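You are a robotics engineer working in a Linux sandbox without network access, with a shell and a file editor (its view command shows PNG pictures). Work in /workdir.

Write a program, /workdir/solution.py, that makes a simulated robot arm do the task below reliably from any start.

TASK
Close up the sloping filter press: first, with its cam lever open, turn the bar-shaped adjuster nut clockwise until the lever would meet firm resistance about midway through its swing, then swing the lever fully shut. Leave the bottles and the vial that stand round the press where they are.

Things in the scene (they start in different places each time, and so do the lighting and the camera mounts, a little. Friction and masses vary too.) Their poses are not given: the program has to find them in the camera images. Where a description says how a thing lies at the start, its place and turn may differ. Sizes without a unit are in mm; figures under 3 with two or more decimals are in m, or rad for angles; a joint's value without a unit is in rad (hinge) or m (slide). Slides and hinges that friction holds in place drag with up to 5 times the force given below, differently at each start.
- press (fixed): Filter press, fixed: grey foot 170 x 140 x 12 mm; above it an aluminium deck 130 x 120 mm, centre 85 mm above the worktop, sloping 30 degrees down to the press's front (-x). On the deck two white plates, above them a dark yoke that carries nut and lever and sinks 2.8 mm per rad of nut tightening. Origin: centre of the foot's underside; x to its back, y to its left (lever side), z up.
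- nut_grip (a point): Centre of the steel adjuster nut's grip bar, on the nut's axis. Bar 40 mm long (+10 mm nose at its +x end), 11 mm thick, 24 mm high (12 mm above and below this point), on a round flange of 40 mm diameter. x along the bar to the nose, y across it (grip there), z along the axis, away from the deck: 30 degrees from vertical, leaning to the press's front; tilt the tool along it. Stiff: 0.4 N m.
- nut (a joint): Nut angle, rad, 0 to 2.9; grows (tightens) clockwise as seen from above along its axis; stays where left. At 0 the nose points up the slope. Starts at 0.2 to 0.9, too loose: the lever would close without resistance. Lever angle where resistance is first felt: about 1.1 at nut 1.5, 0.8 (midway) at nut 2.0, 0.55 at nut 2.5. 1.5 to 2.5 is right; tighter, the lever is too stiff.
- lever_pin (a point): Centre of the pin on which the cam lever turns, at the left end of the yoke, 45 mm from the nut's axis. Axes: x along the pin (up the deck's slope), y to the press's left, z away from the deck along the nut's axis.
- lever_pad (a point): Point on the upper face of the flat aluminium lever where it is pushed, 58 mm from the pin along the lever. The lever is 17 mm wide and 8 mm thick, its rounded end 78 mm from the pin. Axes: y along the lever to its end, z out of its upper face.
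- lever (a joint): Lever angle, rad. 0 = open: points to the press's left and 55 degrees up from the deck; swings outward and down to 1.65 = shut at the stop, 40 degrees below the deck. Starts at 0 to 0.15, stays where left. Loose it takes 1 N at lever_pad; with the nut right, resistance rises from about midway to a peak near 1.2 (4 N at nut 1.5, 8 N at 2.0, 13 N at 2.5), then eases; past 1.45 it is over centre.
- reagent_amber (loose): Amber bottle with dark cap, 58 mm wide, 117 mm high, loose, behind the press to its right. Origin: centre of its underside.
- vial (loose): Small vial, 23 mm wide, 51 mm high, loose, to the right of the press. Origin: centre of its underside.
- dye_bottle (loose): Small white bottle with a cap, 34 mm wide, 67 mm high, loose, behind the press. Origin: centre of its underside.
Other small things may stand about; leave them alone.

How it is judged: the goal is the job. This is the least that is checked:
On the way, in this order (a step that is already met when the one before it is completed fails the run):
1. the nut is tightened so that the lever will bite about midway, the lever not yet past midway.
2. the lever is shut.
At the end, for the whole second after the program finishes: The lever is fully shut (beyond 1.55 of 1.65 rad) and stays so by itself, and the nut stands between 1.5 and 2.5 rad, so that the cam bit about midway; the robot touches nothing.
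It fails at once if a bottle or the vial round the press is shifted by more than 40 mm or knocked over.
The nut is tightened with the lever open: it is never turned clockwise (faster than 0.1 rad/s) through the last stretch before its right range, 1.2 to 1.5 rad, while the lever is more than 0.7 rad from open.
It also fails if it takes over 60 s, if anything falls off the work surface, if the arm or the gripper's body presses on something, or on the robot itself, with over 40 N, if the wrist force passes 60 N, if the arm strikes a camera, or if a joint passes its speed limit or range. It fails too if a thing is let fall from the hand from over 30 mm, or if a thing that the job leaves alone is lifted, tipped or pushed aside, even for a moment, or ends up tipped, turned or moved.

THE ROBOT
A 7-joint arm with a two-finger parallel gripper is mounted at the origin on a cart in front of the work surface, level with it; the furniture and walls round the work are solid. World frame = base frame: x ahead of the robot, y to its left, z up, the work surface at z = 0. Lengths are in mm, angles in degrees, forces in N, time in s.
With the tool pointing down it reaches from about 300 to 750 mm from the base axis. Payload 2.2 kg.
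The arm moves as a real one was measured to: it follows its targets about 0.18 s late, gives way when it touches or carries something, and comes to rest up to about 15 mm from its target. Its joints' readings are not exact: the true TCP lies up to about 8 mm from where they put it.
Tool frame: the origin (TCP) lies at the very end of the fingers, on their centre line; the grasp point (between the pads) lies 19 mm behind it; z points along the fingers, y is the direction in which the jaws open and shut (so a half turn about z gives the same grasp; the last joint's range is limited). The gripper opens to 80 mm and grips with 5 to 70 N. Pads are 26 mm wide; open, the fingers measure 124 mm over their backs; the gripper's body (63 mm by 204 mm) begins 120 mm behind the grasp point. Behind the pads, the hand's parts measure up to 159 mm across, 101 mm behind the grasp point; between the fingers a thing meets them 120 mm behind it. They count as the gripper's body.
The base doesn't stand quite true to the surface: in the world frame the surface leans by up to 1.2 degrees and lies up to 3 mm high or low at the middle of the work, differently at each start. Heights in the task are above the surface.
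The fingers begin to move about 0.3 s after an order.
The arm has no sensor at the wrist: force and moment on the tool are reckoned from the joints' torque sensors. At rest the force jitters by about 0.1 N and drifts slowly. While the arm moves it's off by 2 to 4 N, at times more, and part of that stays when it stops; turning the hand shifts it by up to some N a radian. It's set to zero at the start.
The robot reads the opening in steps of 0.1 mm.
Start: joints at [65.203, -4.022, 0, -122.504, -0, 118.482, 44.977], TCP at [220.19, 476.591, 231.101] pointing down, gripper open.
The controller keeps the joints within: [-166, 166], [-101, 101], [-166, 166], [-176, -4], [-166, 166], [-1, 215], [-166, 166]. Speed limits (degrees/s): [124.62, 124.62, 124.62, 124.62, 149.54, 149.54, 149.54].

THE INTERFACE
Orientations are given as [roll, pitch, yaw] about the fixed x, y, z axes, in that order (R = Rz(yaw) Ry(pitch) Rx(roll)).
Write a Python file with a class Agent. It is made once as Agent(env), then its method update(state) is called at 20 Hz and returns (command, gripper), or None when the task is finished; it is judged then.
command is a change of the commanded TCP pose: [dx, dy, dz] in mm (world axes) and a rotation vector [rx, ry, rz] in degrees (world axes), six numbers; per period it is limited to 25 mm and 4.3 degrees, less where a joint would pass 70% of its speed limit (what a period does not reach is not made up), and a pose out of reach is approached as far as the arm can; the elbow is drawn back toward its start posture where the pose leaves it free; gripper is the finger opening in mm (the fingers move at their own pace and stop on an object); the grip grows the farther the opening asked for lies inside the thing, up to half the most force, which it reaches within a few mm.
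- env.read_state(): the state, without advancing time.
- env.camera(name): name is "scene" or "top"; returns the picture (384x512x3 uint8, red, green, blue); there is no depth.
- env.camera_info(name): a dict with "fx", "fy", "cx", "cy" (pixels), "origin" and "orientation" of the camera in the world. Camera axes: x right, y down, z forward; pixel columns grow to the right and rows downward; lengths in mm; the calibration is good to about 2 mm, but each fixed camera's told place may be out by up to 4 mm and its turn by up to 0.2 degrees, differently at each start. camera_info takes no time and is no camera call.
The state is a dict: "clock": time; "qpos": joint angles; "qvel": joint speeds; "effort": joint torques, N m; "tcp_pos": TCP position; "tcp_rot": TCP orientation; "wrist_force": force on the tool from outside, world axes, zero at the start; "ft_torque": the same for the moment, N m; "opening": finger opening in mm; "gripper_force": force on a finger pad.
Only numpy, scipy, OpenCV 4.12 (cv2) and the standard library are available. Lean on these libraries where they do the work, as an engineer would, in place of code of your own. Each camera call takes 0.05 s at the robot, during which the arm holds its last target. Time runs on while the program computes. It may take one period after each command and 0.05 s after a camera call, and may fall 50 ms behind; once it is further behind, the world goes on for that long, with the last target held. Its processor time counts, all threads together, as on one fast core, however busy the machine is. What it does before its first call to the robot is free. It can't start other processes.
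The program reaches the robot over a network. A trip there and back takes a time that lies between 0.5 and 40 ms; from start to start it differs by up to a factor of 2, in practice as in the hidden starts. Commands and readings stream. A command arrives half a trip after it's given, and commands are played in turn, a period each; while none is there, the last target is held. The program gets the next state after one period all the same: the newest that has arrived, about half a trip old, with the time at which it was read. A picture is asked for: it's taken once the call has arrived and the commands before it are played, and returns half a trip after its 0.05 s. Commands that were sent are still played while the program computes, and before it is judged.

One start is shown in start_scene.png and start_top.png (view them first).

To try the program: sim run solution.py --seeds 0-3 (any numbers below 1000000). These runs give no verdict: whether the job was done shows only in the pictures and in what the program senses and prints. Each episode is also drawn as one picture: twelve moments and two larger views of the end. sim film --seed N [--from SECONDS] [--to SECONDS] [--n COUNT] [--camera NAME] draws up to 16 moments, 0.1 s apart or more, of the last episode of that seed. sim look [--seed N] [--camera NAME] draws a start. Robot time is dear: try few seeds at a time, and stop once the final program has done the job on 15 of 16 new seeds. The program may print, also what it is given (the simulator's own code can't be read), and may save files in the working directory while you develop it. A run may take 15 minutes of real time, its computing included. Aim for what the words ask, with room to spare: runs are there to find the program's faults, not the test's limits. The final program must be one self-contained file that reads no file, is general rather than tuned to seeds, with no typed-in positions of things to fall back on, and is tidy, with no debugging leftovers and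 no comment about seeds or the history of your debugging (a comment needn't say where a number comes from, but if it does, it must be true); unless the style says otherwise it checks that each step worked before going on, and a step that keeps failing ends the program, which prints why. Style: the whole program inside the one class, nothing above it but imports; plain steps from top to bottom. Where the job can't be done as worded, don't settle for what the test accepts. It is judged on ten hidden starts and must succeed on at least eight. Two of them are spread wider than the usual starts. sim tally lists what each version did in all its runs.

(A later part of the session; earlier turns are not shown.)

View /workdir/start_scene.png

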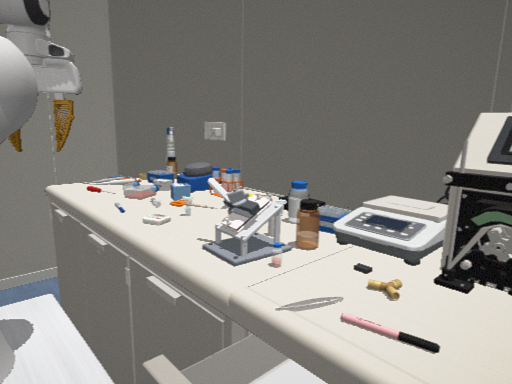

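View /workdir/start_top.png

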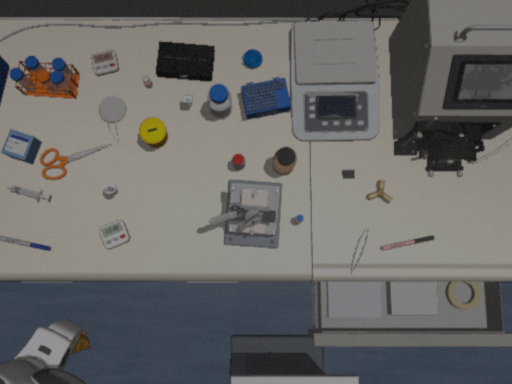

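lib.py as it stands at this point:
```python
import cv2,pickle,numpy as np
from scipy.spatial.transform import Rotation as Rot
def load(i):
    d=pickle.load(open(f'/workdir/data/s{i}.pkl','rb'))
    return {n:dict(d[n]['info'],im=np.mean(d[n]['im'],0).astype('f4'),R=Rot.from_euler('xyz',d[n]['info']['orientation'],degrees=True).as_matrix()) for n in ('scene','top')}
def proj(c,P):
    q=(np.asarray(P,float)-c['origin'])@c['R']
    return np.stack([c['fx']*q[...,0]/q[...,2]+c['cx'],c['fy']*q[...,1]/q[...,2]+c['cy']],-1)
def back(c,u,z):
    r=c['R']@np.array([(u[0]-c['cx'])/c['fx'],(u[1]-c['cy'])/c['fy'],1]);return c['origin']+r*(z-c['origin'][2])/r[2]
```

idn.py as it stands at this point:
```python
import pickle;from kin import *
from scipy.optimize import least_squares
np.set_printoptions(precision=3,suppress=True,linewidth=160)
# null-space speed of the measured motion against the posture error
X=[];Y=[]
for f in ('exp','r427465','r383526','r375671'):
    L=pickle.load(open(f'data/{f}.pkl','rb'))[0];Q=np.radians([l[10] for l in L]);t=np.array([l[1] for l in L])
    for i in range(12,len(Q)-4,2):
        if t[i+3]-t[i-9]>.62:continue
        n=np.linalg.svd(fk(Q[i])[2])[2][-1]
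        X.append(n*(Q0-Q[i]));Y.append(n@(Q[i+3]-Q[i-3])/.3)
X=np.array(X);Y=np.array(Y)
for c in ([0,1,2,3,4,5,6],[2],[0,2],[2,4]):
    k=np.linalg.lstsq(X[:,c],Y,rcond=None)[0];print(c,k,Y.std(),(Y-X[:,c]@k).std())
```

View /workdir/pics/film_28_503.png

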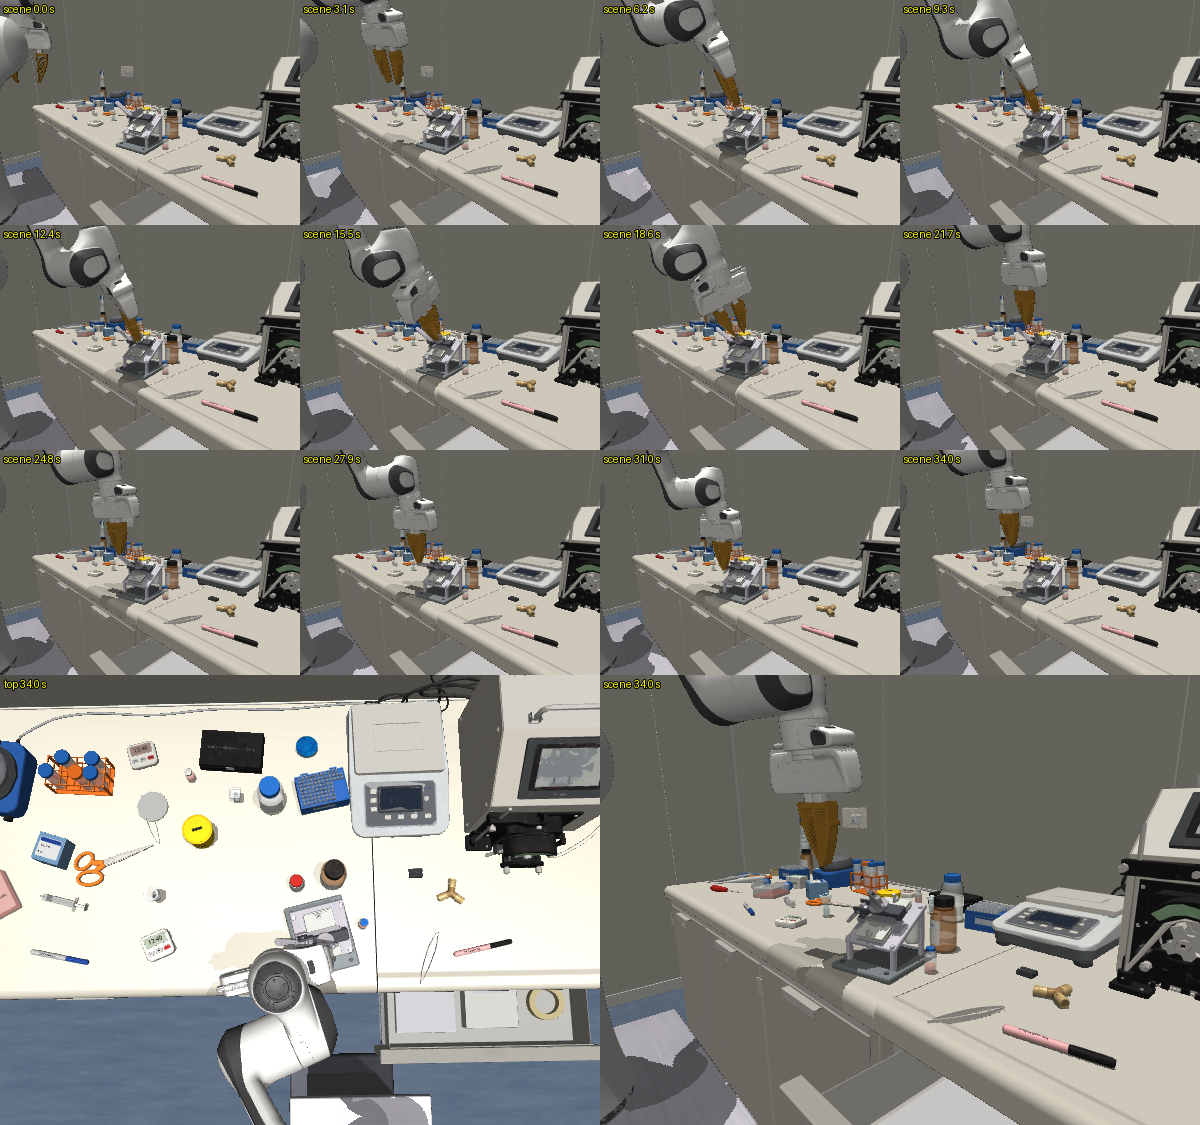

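```bash
cd /workdir; for r in 504-507 508-511 512-515; do sim run solution.py --seeds $r --film > out_$r.txt; grep -v "drawn\|printed" out_$r.txt | sed 's/(forces.*limit)//'; grep -q "Giving\|Trying\|stopped" out_$r.txt && break; done
python3 - <<'E'
import cv2,glob
T=[]
for s in range(500,516):
    g=glob.glob(f'pics/film_*_{s}.png')
    if not g:continue
    im=cv2.imread(g[0]);t=cv2.hconcat([im[835:1000,195:385],im[850:1015,795:1005]]);t=cv2.resize(t,None,fx=2.4,fy=2.4,interpolation=cv2.INTER_CUBIC);cv2.putText(t,str(s),(4,24),0,.9,(255,0,0),2);T.append(t)
T+=[T[0]*0]*(16-len(T))
for k in(0,1):cv2.imwrite(f'z{k}.png',cv2.vconcat([cv2.hconcat(T[i:i+2]) for i in range(8*k,8*k+8,2)]))
E
```

View /workdir/z0.png

View /workdir/z1.png

```text
seed 504: ran (34.69 s, 0.88 s of it while the program computed)
  peaks : {'wrist_N': 15.8, 'joint_speed': 0.35}
    Press found at [532. -54.  -2.] mm, turned 8 degrees, nut at about 0.50 rad.
    Nut tightened to 2.01 rad.
    Lever shut: the fingertips met its stop at 1.66 rad.
seed 505: ran (32.97 s, 0.85 s of it while the program computed)
  peaks : {'wrist_N': 14.43, 'joint_speed': 0.49}
    Press found at [599. 200.   1.] mm, turned 22 degrees, nut at about 0.75 rad.
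    Nut tightened to 2.02 rad.
    Lever shut: the fingertips met its stop at 1.71 rad.
seed 506: ran (33.71 s, 0.83 s of it while the program computed)
  peaks : {'wrist_N': 21.58, 'joint_speed': 0.28}
    Press found at [556. 166.   2.] mm, turned -9 degrees, nut at about 0.80 rad.
    Nut tightened to 2.01 rad.
    Lever shut: the fingertips met its stop at 1.75 rad.
seed 507: ran (35.48 s, 0.82 s of it while the program computed)
  peaks : {'wrist_N': 16.51, 'joint_speed': 0.35}
    Press found at [602.  87.  -1.] mm, turned 22 degrees, nut at about 0.50 rad.
    Nut tightened to 2.02 rad.
    Lever shut: the fingertips met its stop at 1.68 rad.
4 run
seed 508: ran (35.04 s, 0.88 s of it while the program computed)
  peaks : {'wrist_N': 23.89, 'joint_speed': 0.26}
    Press found at [584.  -0.  -1.] mm, turned -14 degrees, nut at about 0.80 rad.
    Nut tightened to 2.02 rad.
    Lever shut: the fingertips met its stop at 1.71 rad.
seed 509: ran (32.97 s, 0.88 s of it while the program computed)
  peaks : {'wrist_N': 19.5, 'joint_speed': 0.39}
    Press found at [510. 180.   0.] mm, turned -12 degrees, nut at about 0.30 rad.
    Nut tightened to 2.01 rad.
    Lever shut: the fingertips met its stop at 1.70 rad.
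seed 510: ran (33.46 s, 0.92 s of it while the program computed)
  peaks : {'wrist_N': 14.26, 'joint_speed': 0.48}
    Press found at [559.  93.  -5.] mm, turned 12 degrees, nut at about 0.30 rad.
    Nut tightened to 2.01 rad.
    Lever shut: the fingertips met its stop at 1.69 rad.
seed 511: ran (36.64 s, 0.88 s of it while the program computed)
  peaks : {'wrist_N': 17.67, 'joint_speed': 0.33}
    Press found at [541.  31.  -0.] mm, turned 26 degrees, nut at about 0.30 rad.
    Nut tightened to 2.02 rad.
    Lever shut: the fingertips met its stop at 1.61 rad.
4 run
seed 512: ran (34.14 s, 0.87 s of it while the program computed)
  peaks : {'wrist_N': 13.23, 'joint_speed': 0.29}
    Press found at [560. 268.  -1.] mm, turned -17 degrees, nut at about 0.70 rad.
    Nut tightened to 2.02 rad.
    Lever shut: the fingertips met its stop at 1.71 rad.
seed 513: ran (32.82 s, 0.88 s of it while the program computed)
  peaks : {'wrist_N': 14.48, 'joint_speed': 0.43}
    Press found at [551.  99.  -3.] mm, turned 5 degrees, nut at about 0.30 rad.
    Nut tightened to 2.02 rad.
    Lever shut: the fingertips met its stop at 1.68 rad.
seed 514: ran (32.82 s, 0.85 s of it while the program computed)
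  peaks : {'wrist_N': 17.6, 'joint_speed': 0.23}
    Press found at [576. 116.  -2.] mm, turned -20 degrees, nut at about 0.85 rad.
    Nut tightened to 2.01 rad.
    Lever shut: the fingertips met its stop at 1.72 rad.
seed 515: ran (36.09 s, 0.91 s of it while the program computed)
  peaks : {'wrist_N': 16.33, 'joint_speed': 0.32}
    Press found at [555. -27.  -3.] mm, turned 23 degrees, nut at about 0.70 rad.
    Nut tightened to 2.01 rad.
    Lever shut: the fingertips met its stop at 1.62 rad.
4 run
```

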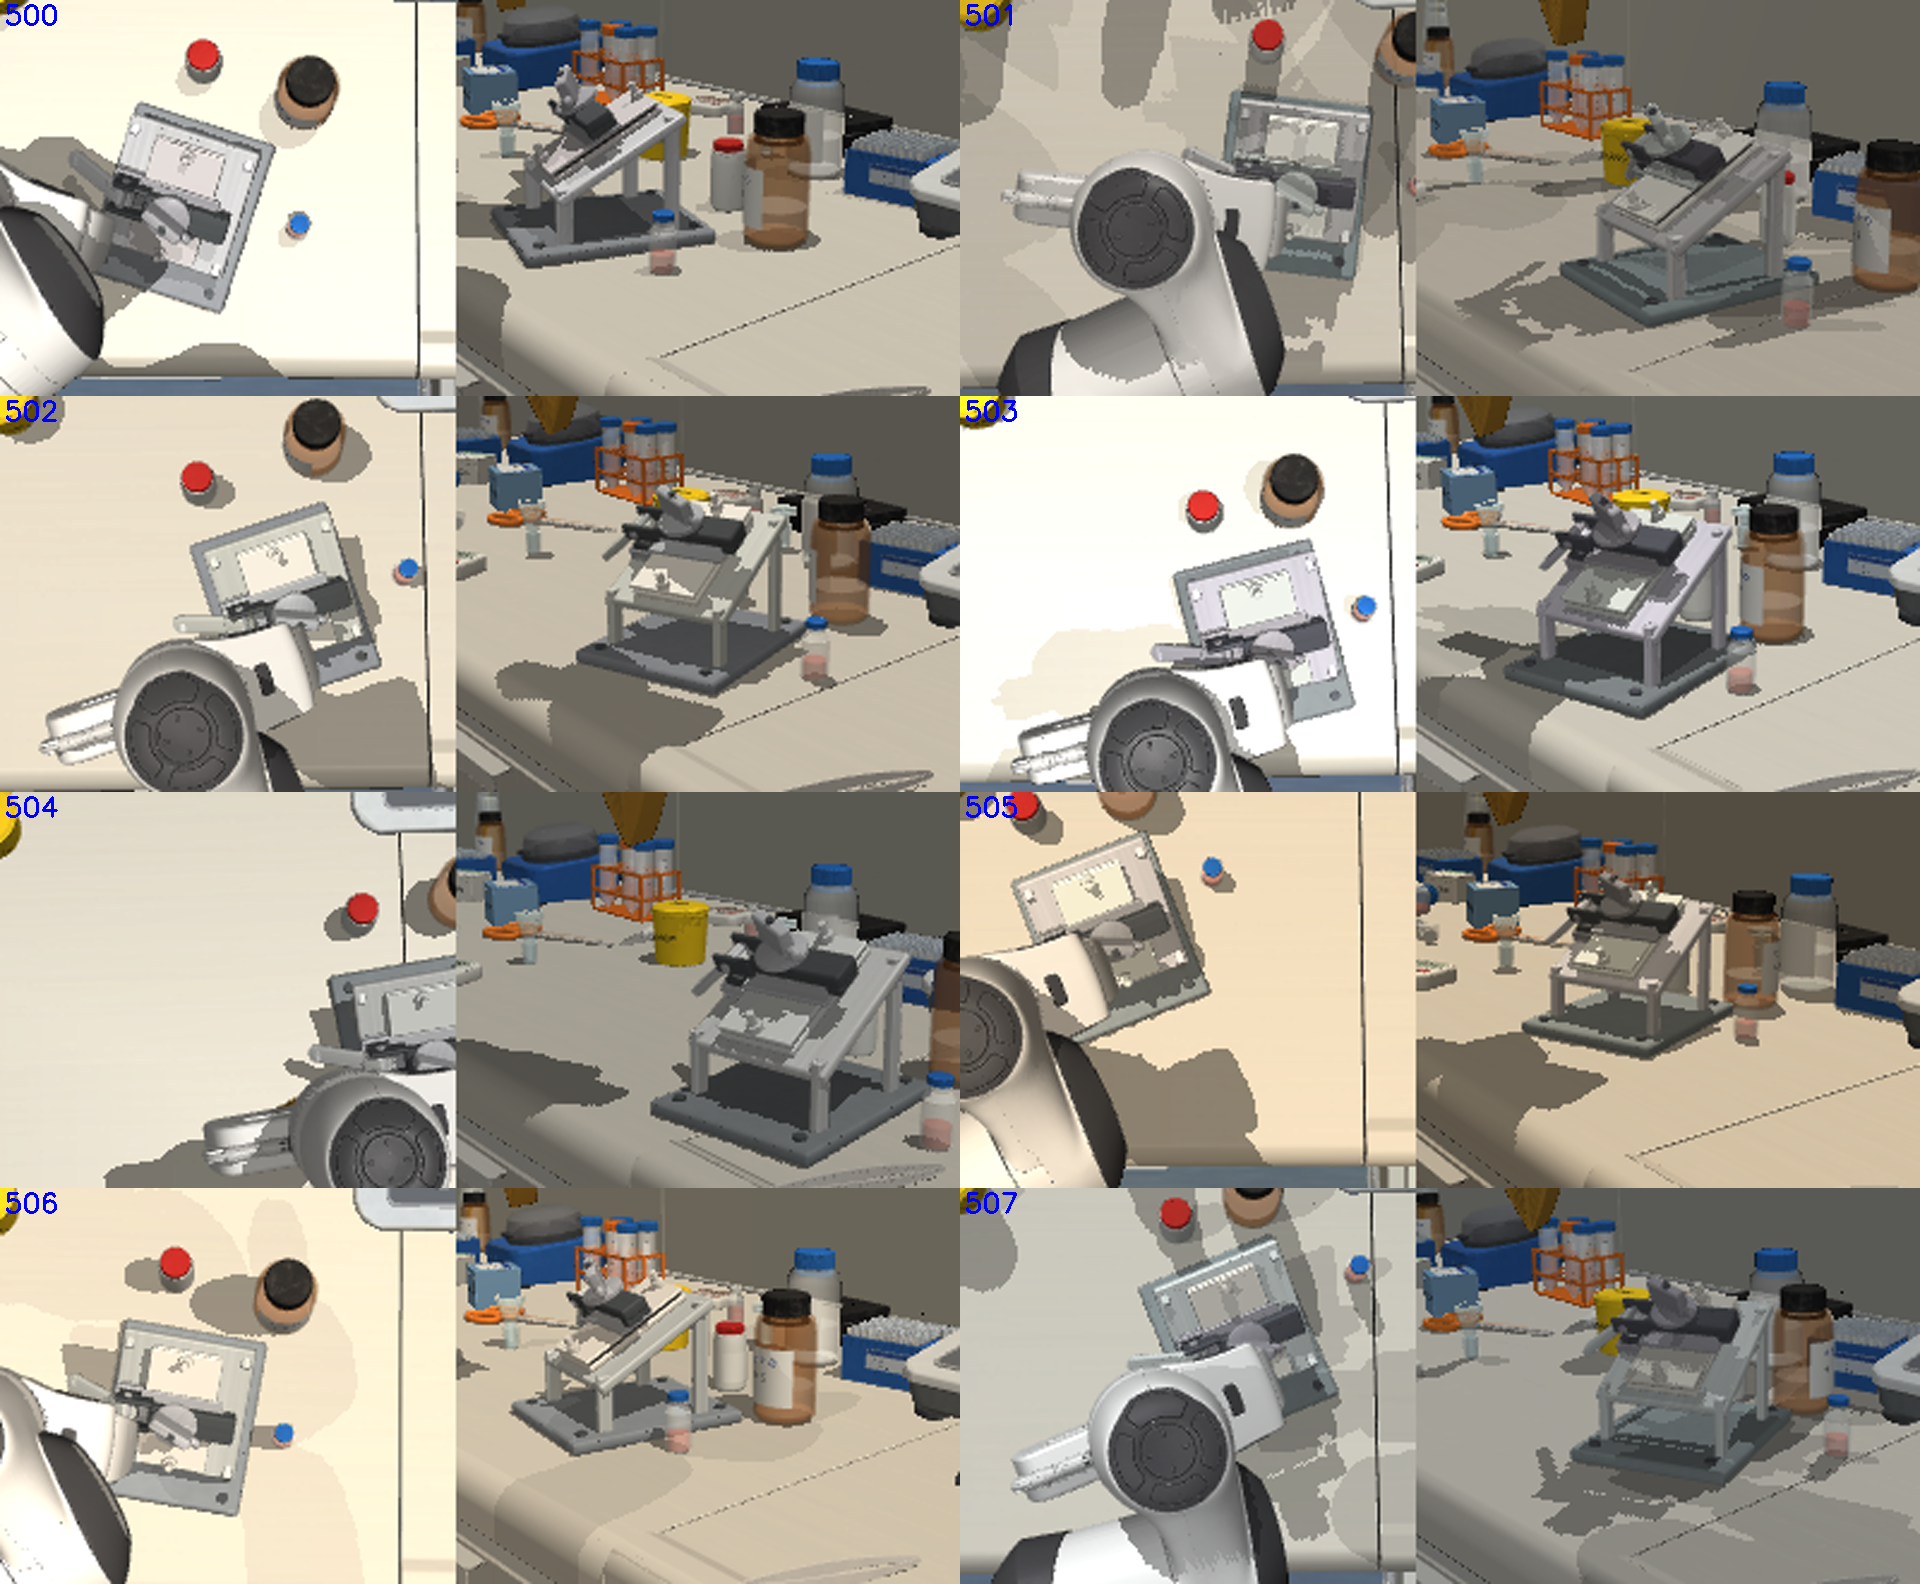

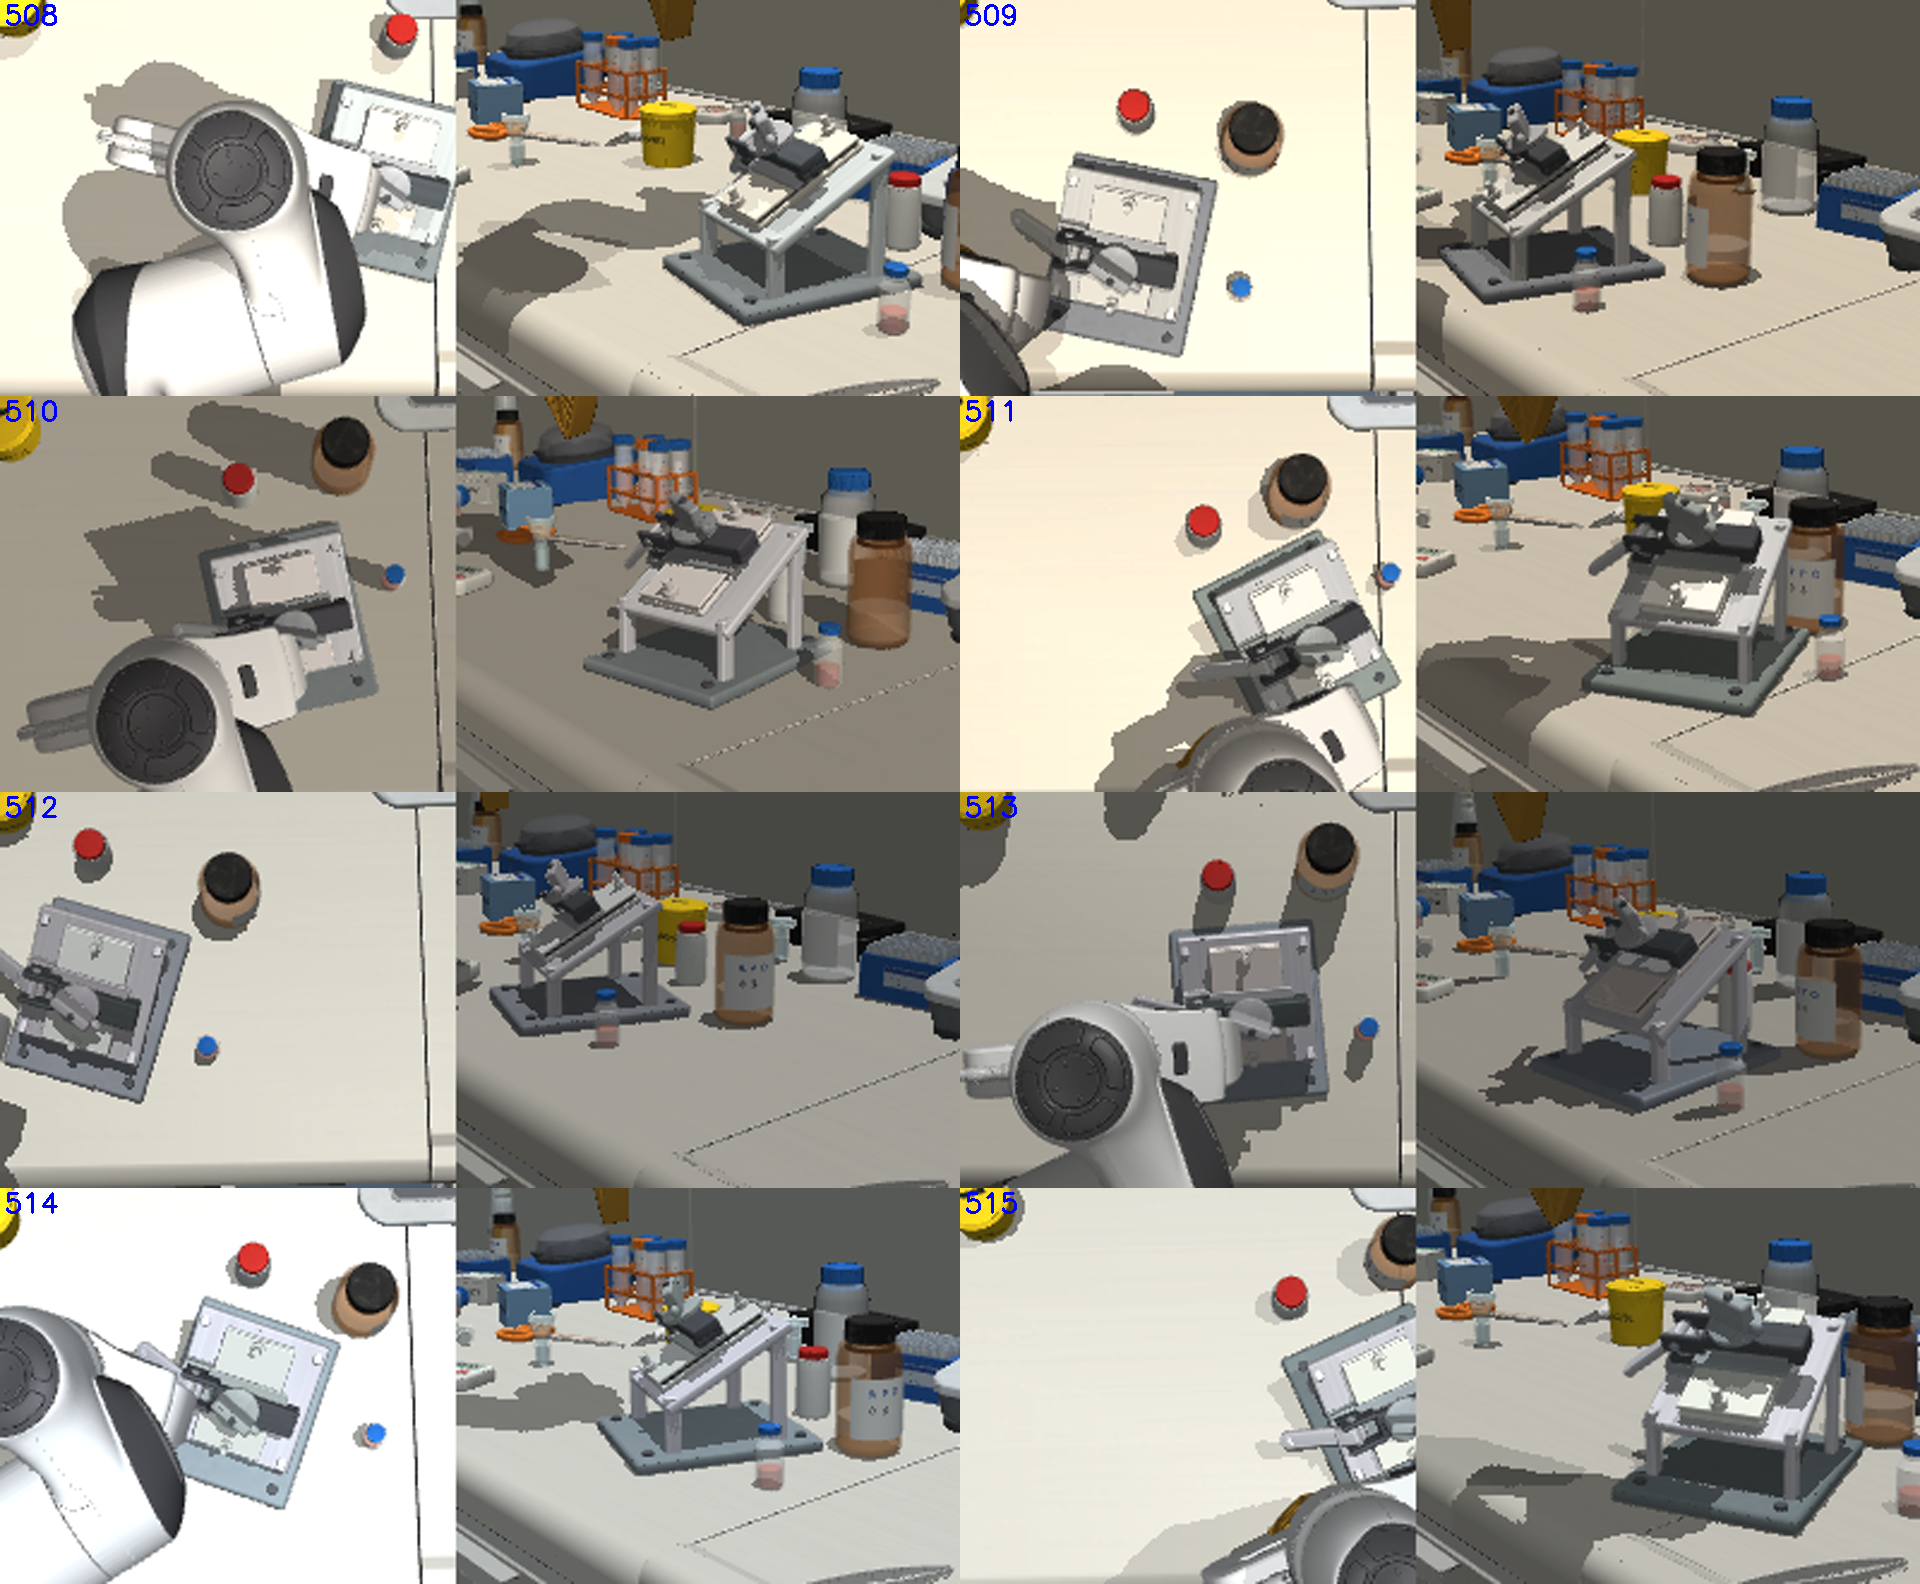

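```bash
cd /workdir; sim tally; mkdir -p dev_files; for f in *.py *.txt *.pkl *.npy z*.png data looks; do [ "$f" = solution.py ] || mv "$f" dev_files/; done; rm -rf __pycache__; ls; grep -n -i "seed\|debug\|open(" solution.py
```

```text
version 1, cap.py: 6 runs, on seeds 0-5; peak wrist force 0 N, highest fall 0 mm, largest shift of a thing to be left alone 0 mm
version 2, exp.py: 1 runs, on seeds 0; peak wrist force 20 N, highest fall 0 mm, largest shift of a thing to be left alone 0 mm
version 3, dev.py: 1 runs, on seeds 1; peak wrist force 11 N, highest fall 0 mm, largest shift of a thing to be left alone 2 mm
version 4, dev.py: 6 runs, on seeds 2-7; peak wrist force 0 N, highest fall 0 mm, largest shift of a thing to be left alone 0 mm
version 5, dev.py: 2 runs, on seeds 2-3; peak wrist force 44 N, highest fall 0 mm, largest shift of a thing to be left alone 2 mm
version 6, dev.py: 6 runs, on seeds 3,108,129-131,137; peak wrist force 17 N, highest fall 0 mm, largest shift of a thing to be left alone 2 mm
version 7, inj.py: 2 runs, on seeds 113-114; peak wrist force 19 N, highest fall 0 mm, largest shift of a thing to be left alone 2 mm
version 8, solution.py as it stands: 16 runs, on seeds 500-515; peak wrist force 24 N, highest fall 0 mm, largest shift of a thing to be left alone 2 mm
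dev_files
pics
solution.py
start_scene.png
start_top.png
```

```bash
cd /workdir/dev_files; python3 - <<'E'
from lib import *
import glob
T=[]
for f in ('r427465','r383526','r375671','r376355'):
    L,P,o,R=pickle.load(open(f'data/{f}.pkl','rb'));r=[]
    for n in ('top','scene'):
        a,b=[cv2.GaussianBlur(P[k][0][n][1].astype('f4'),(0,0),.7) for k in('start','away')]
        b*=np.median(a/(b+1e-3),axis=(0,1));d=abs(a-b).max(2);im=np.repeat(a.mean(2)[...,None],3,2);im[d>8]=(0,0,255);r.append(im.astype('u1'))
    T.append(cv2.hconcat(r))
cv2.imwrite('z.png',cv2.vconcat([cv2.hconcat(T[:2]),cv2.hconcat(T[2:])]))
for f in sorted(glob.glob('data/r*.pkl')):
    L,P,o,R=pickle.load(open(f,'rb'));W=o+np.array([l[3] for l in L])@R.T
    info=P['start'][0]['top'][0];c=dict(info,R=Rot.from_euler('xyz',info['orientation'],degrees=True).as_matrix());im=P['start'][0]['top'][1].astype(int)
    n,_,st,ce=cv2.connectedComponentsWithStats((im[...,0]>2.6*im[...,1]+10).astype('u1'));red=min((back(c,u,67) for u,s in zip(ce[1:],st[1:]) if s[4]>30),key=lambda p:np.linalg.norm(p-o))
    print(f,'lowest TCP %.0f mm, nearest to dye cap %.0f mm'%(W[:,2].min(),np.linalg.norm(W-red,axis=1).min()))
E
```

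View /workdir/dev_files/z.png

```text
data/r356441.pkl lowest TCP 86 mm, nearest to dye cap 144 mm
data/r371319.pkl lowest TCP 82 mm, nearest to dye cap 148 mm
data/r371507.pkl lowest TCP 85 mm, nearest to dye cap 141 mm
data/r375671.pkl lowest TCP 81 mm, nearest to dye cap 152 mm
data/r376355.pkl lowest TCP 82 mm, nearest to dye cap 135 mm
data/r383282.pkl lowest TCP 83 mm, nearest to dye cap 123 mm
data/r383526.pkl lowest TCP 85 mm, nearest to dye cap 140 mm
data/r393065.pkl lowest TCP 89 mm, nearest to dye cap 137 mm
Traceback (most recent call last):
  File "<stdin>", line 14, in <module>
ValueError: min() iterable argument is empty
```

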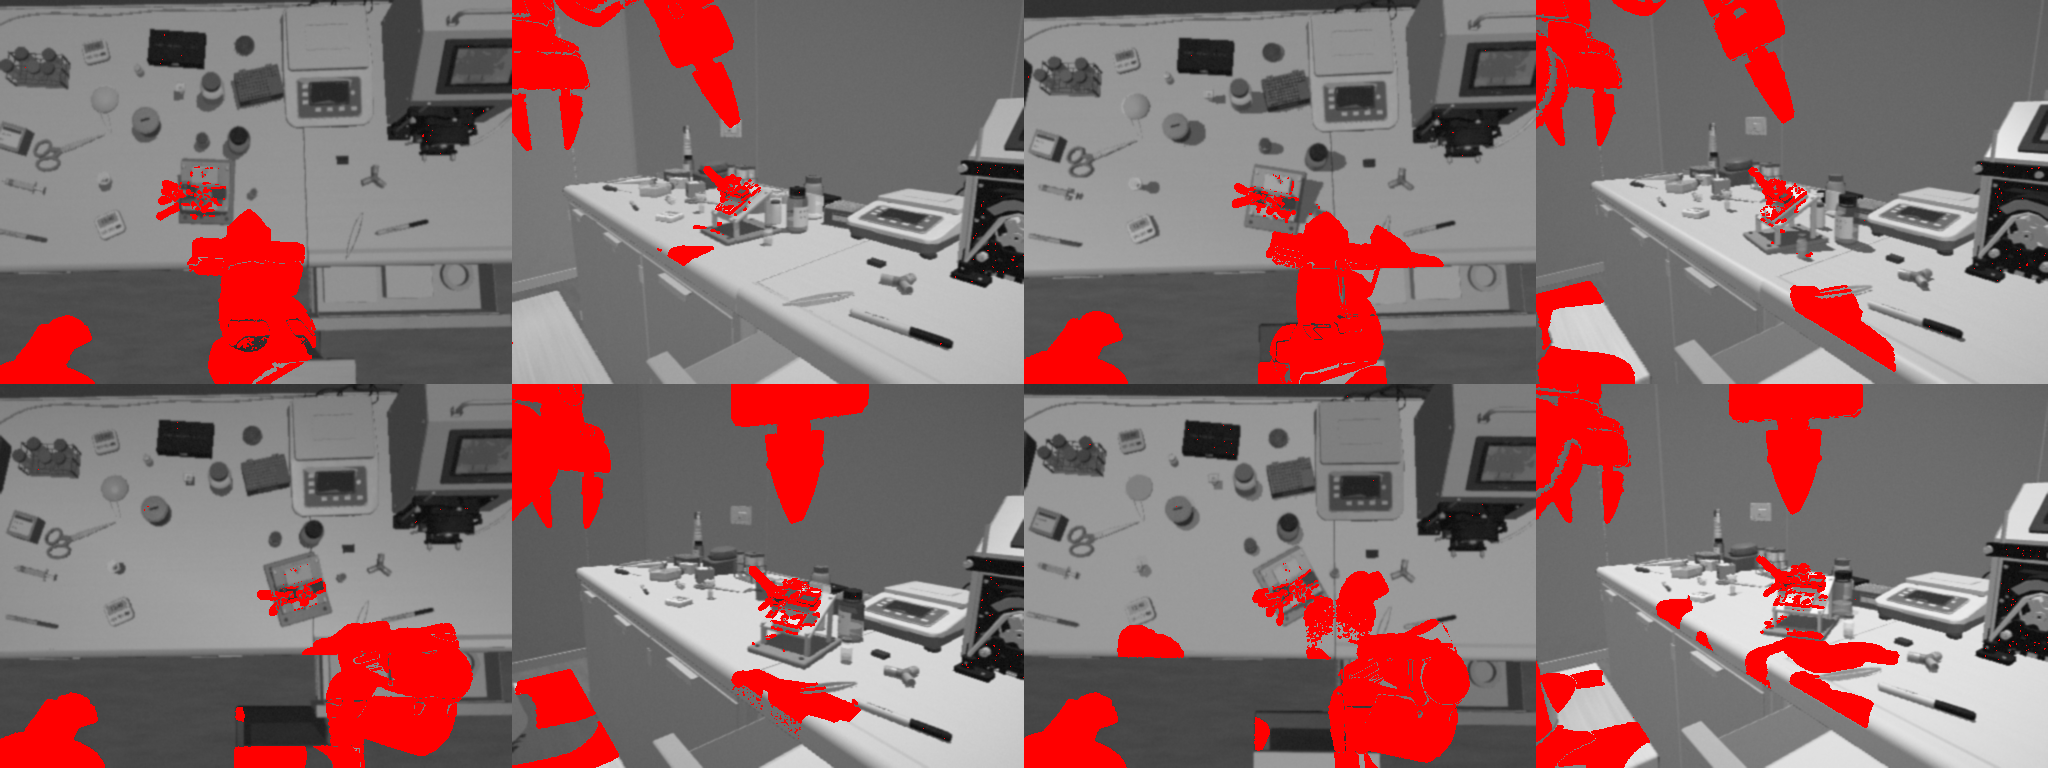

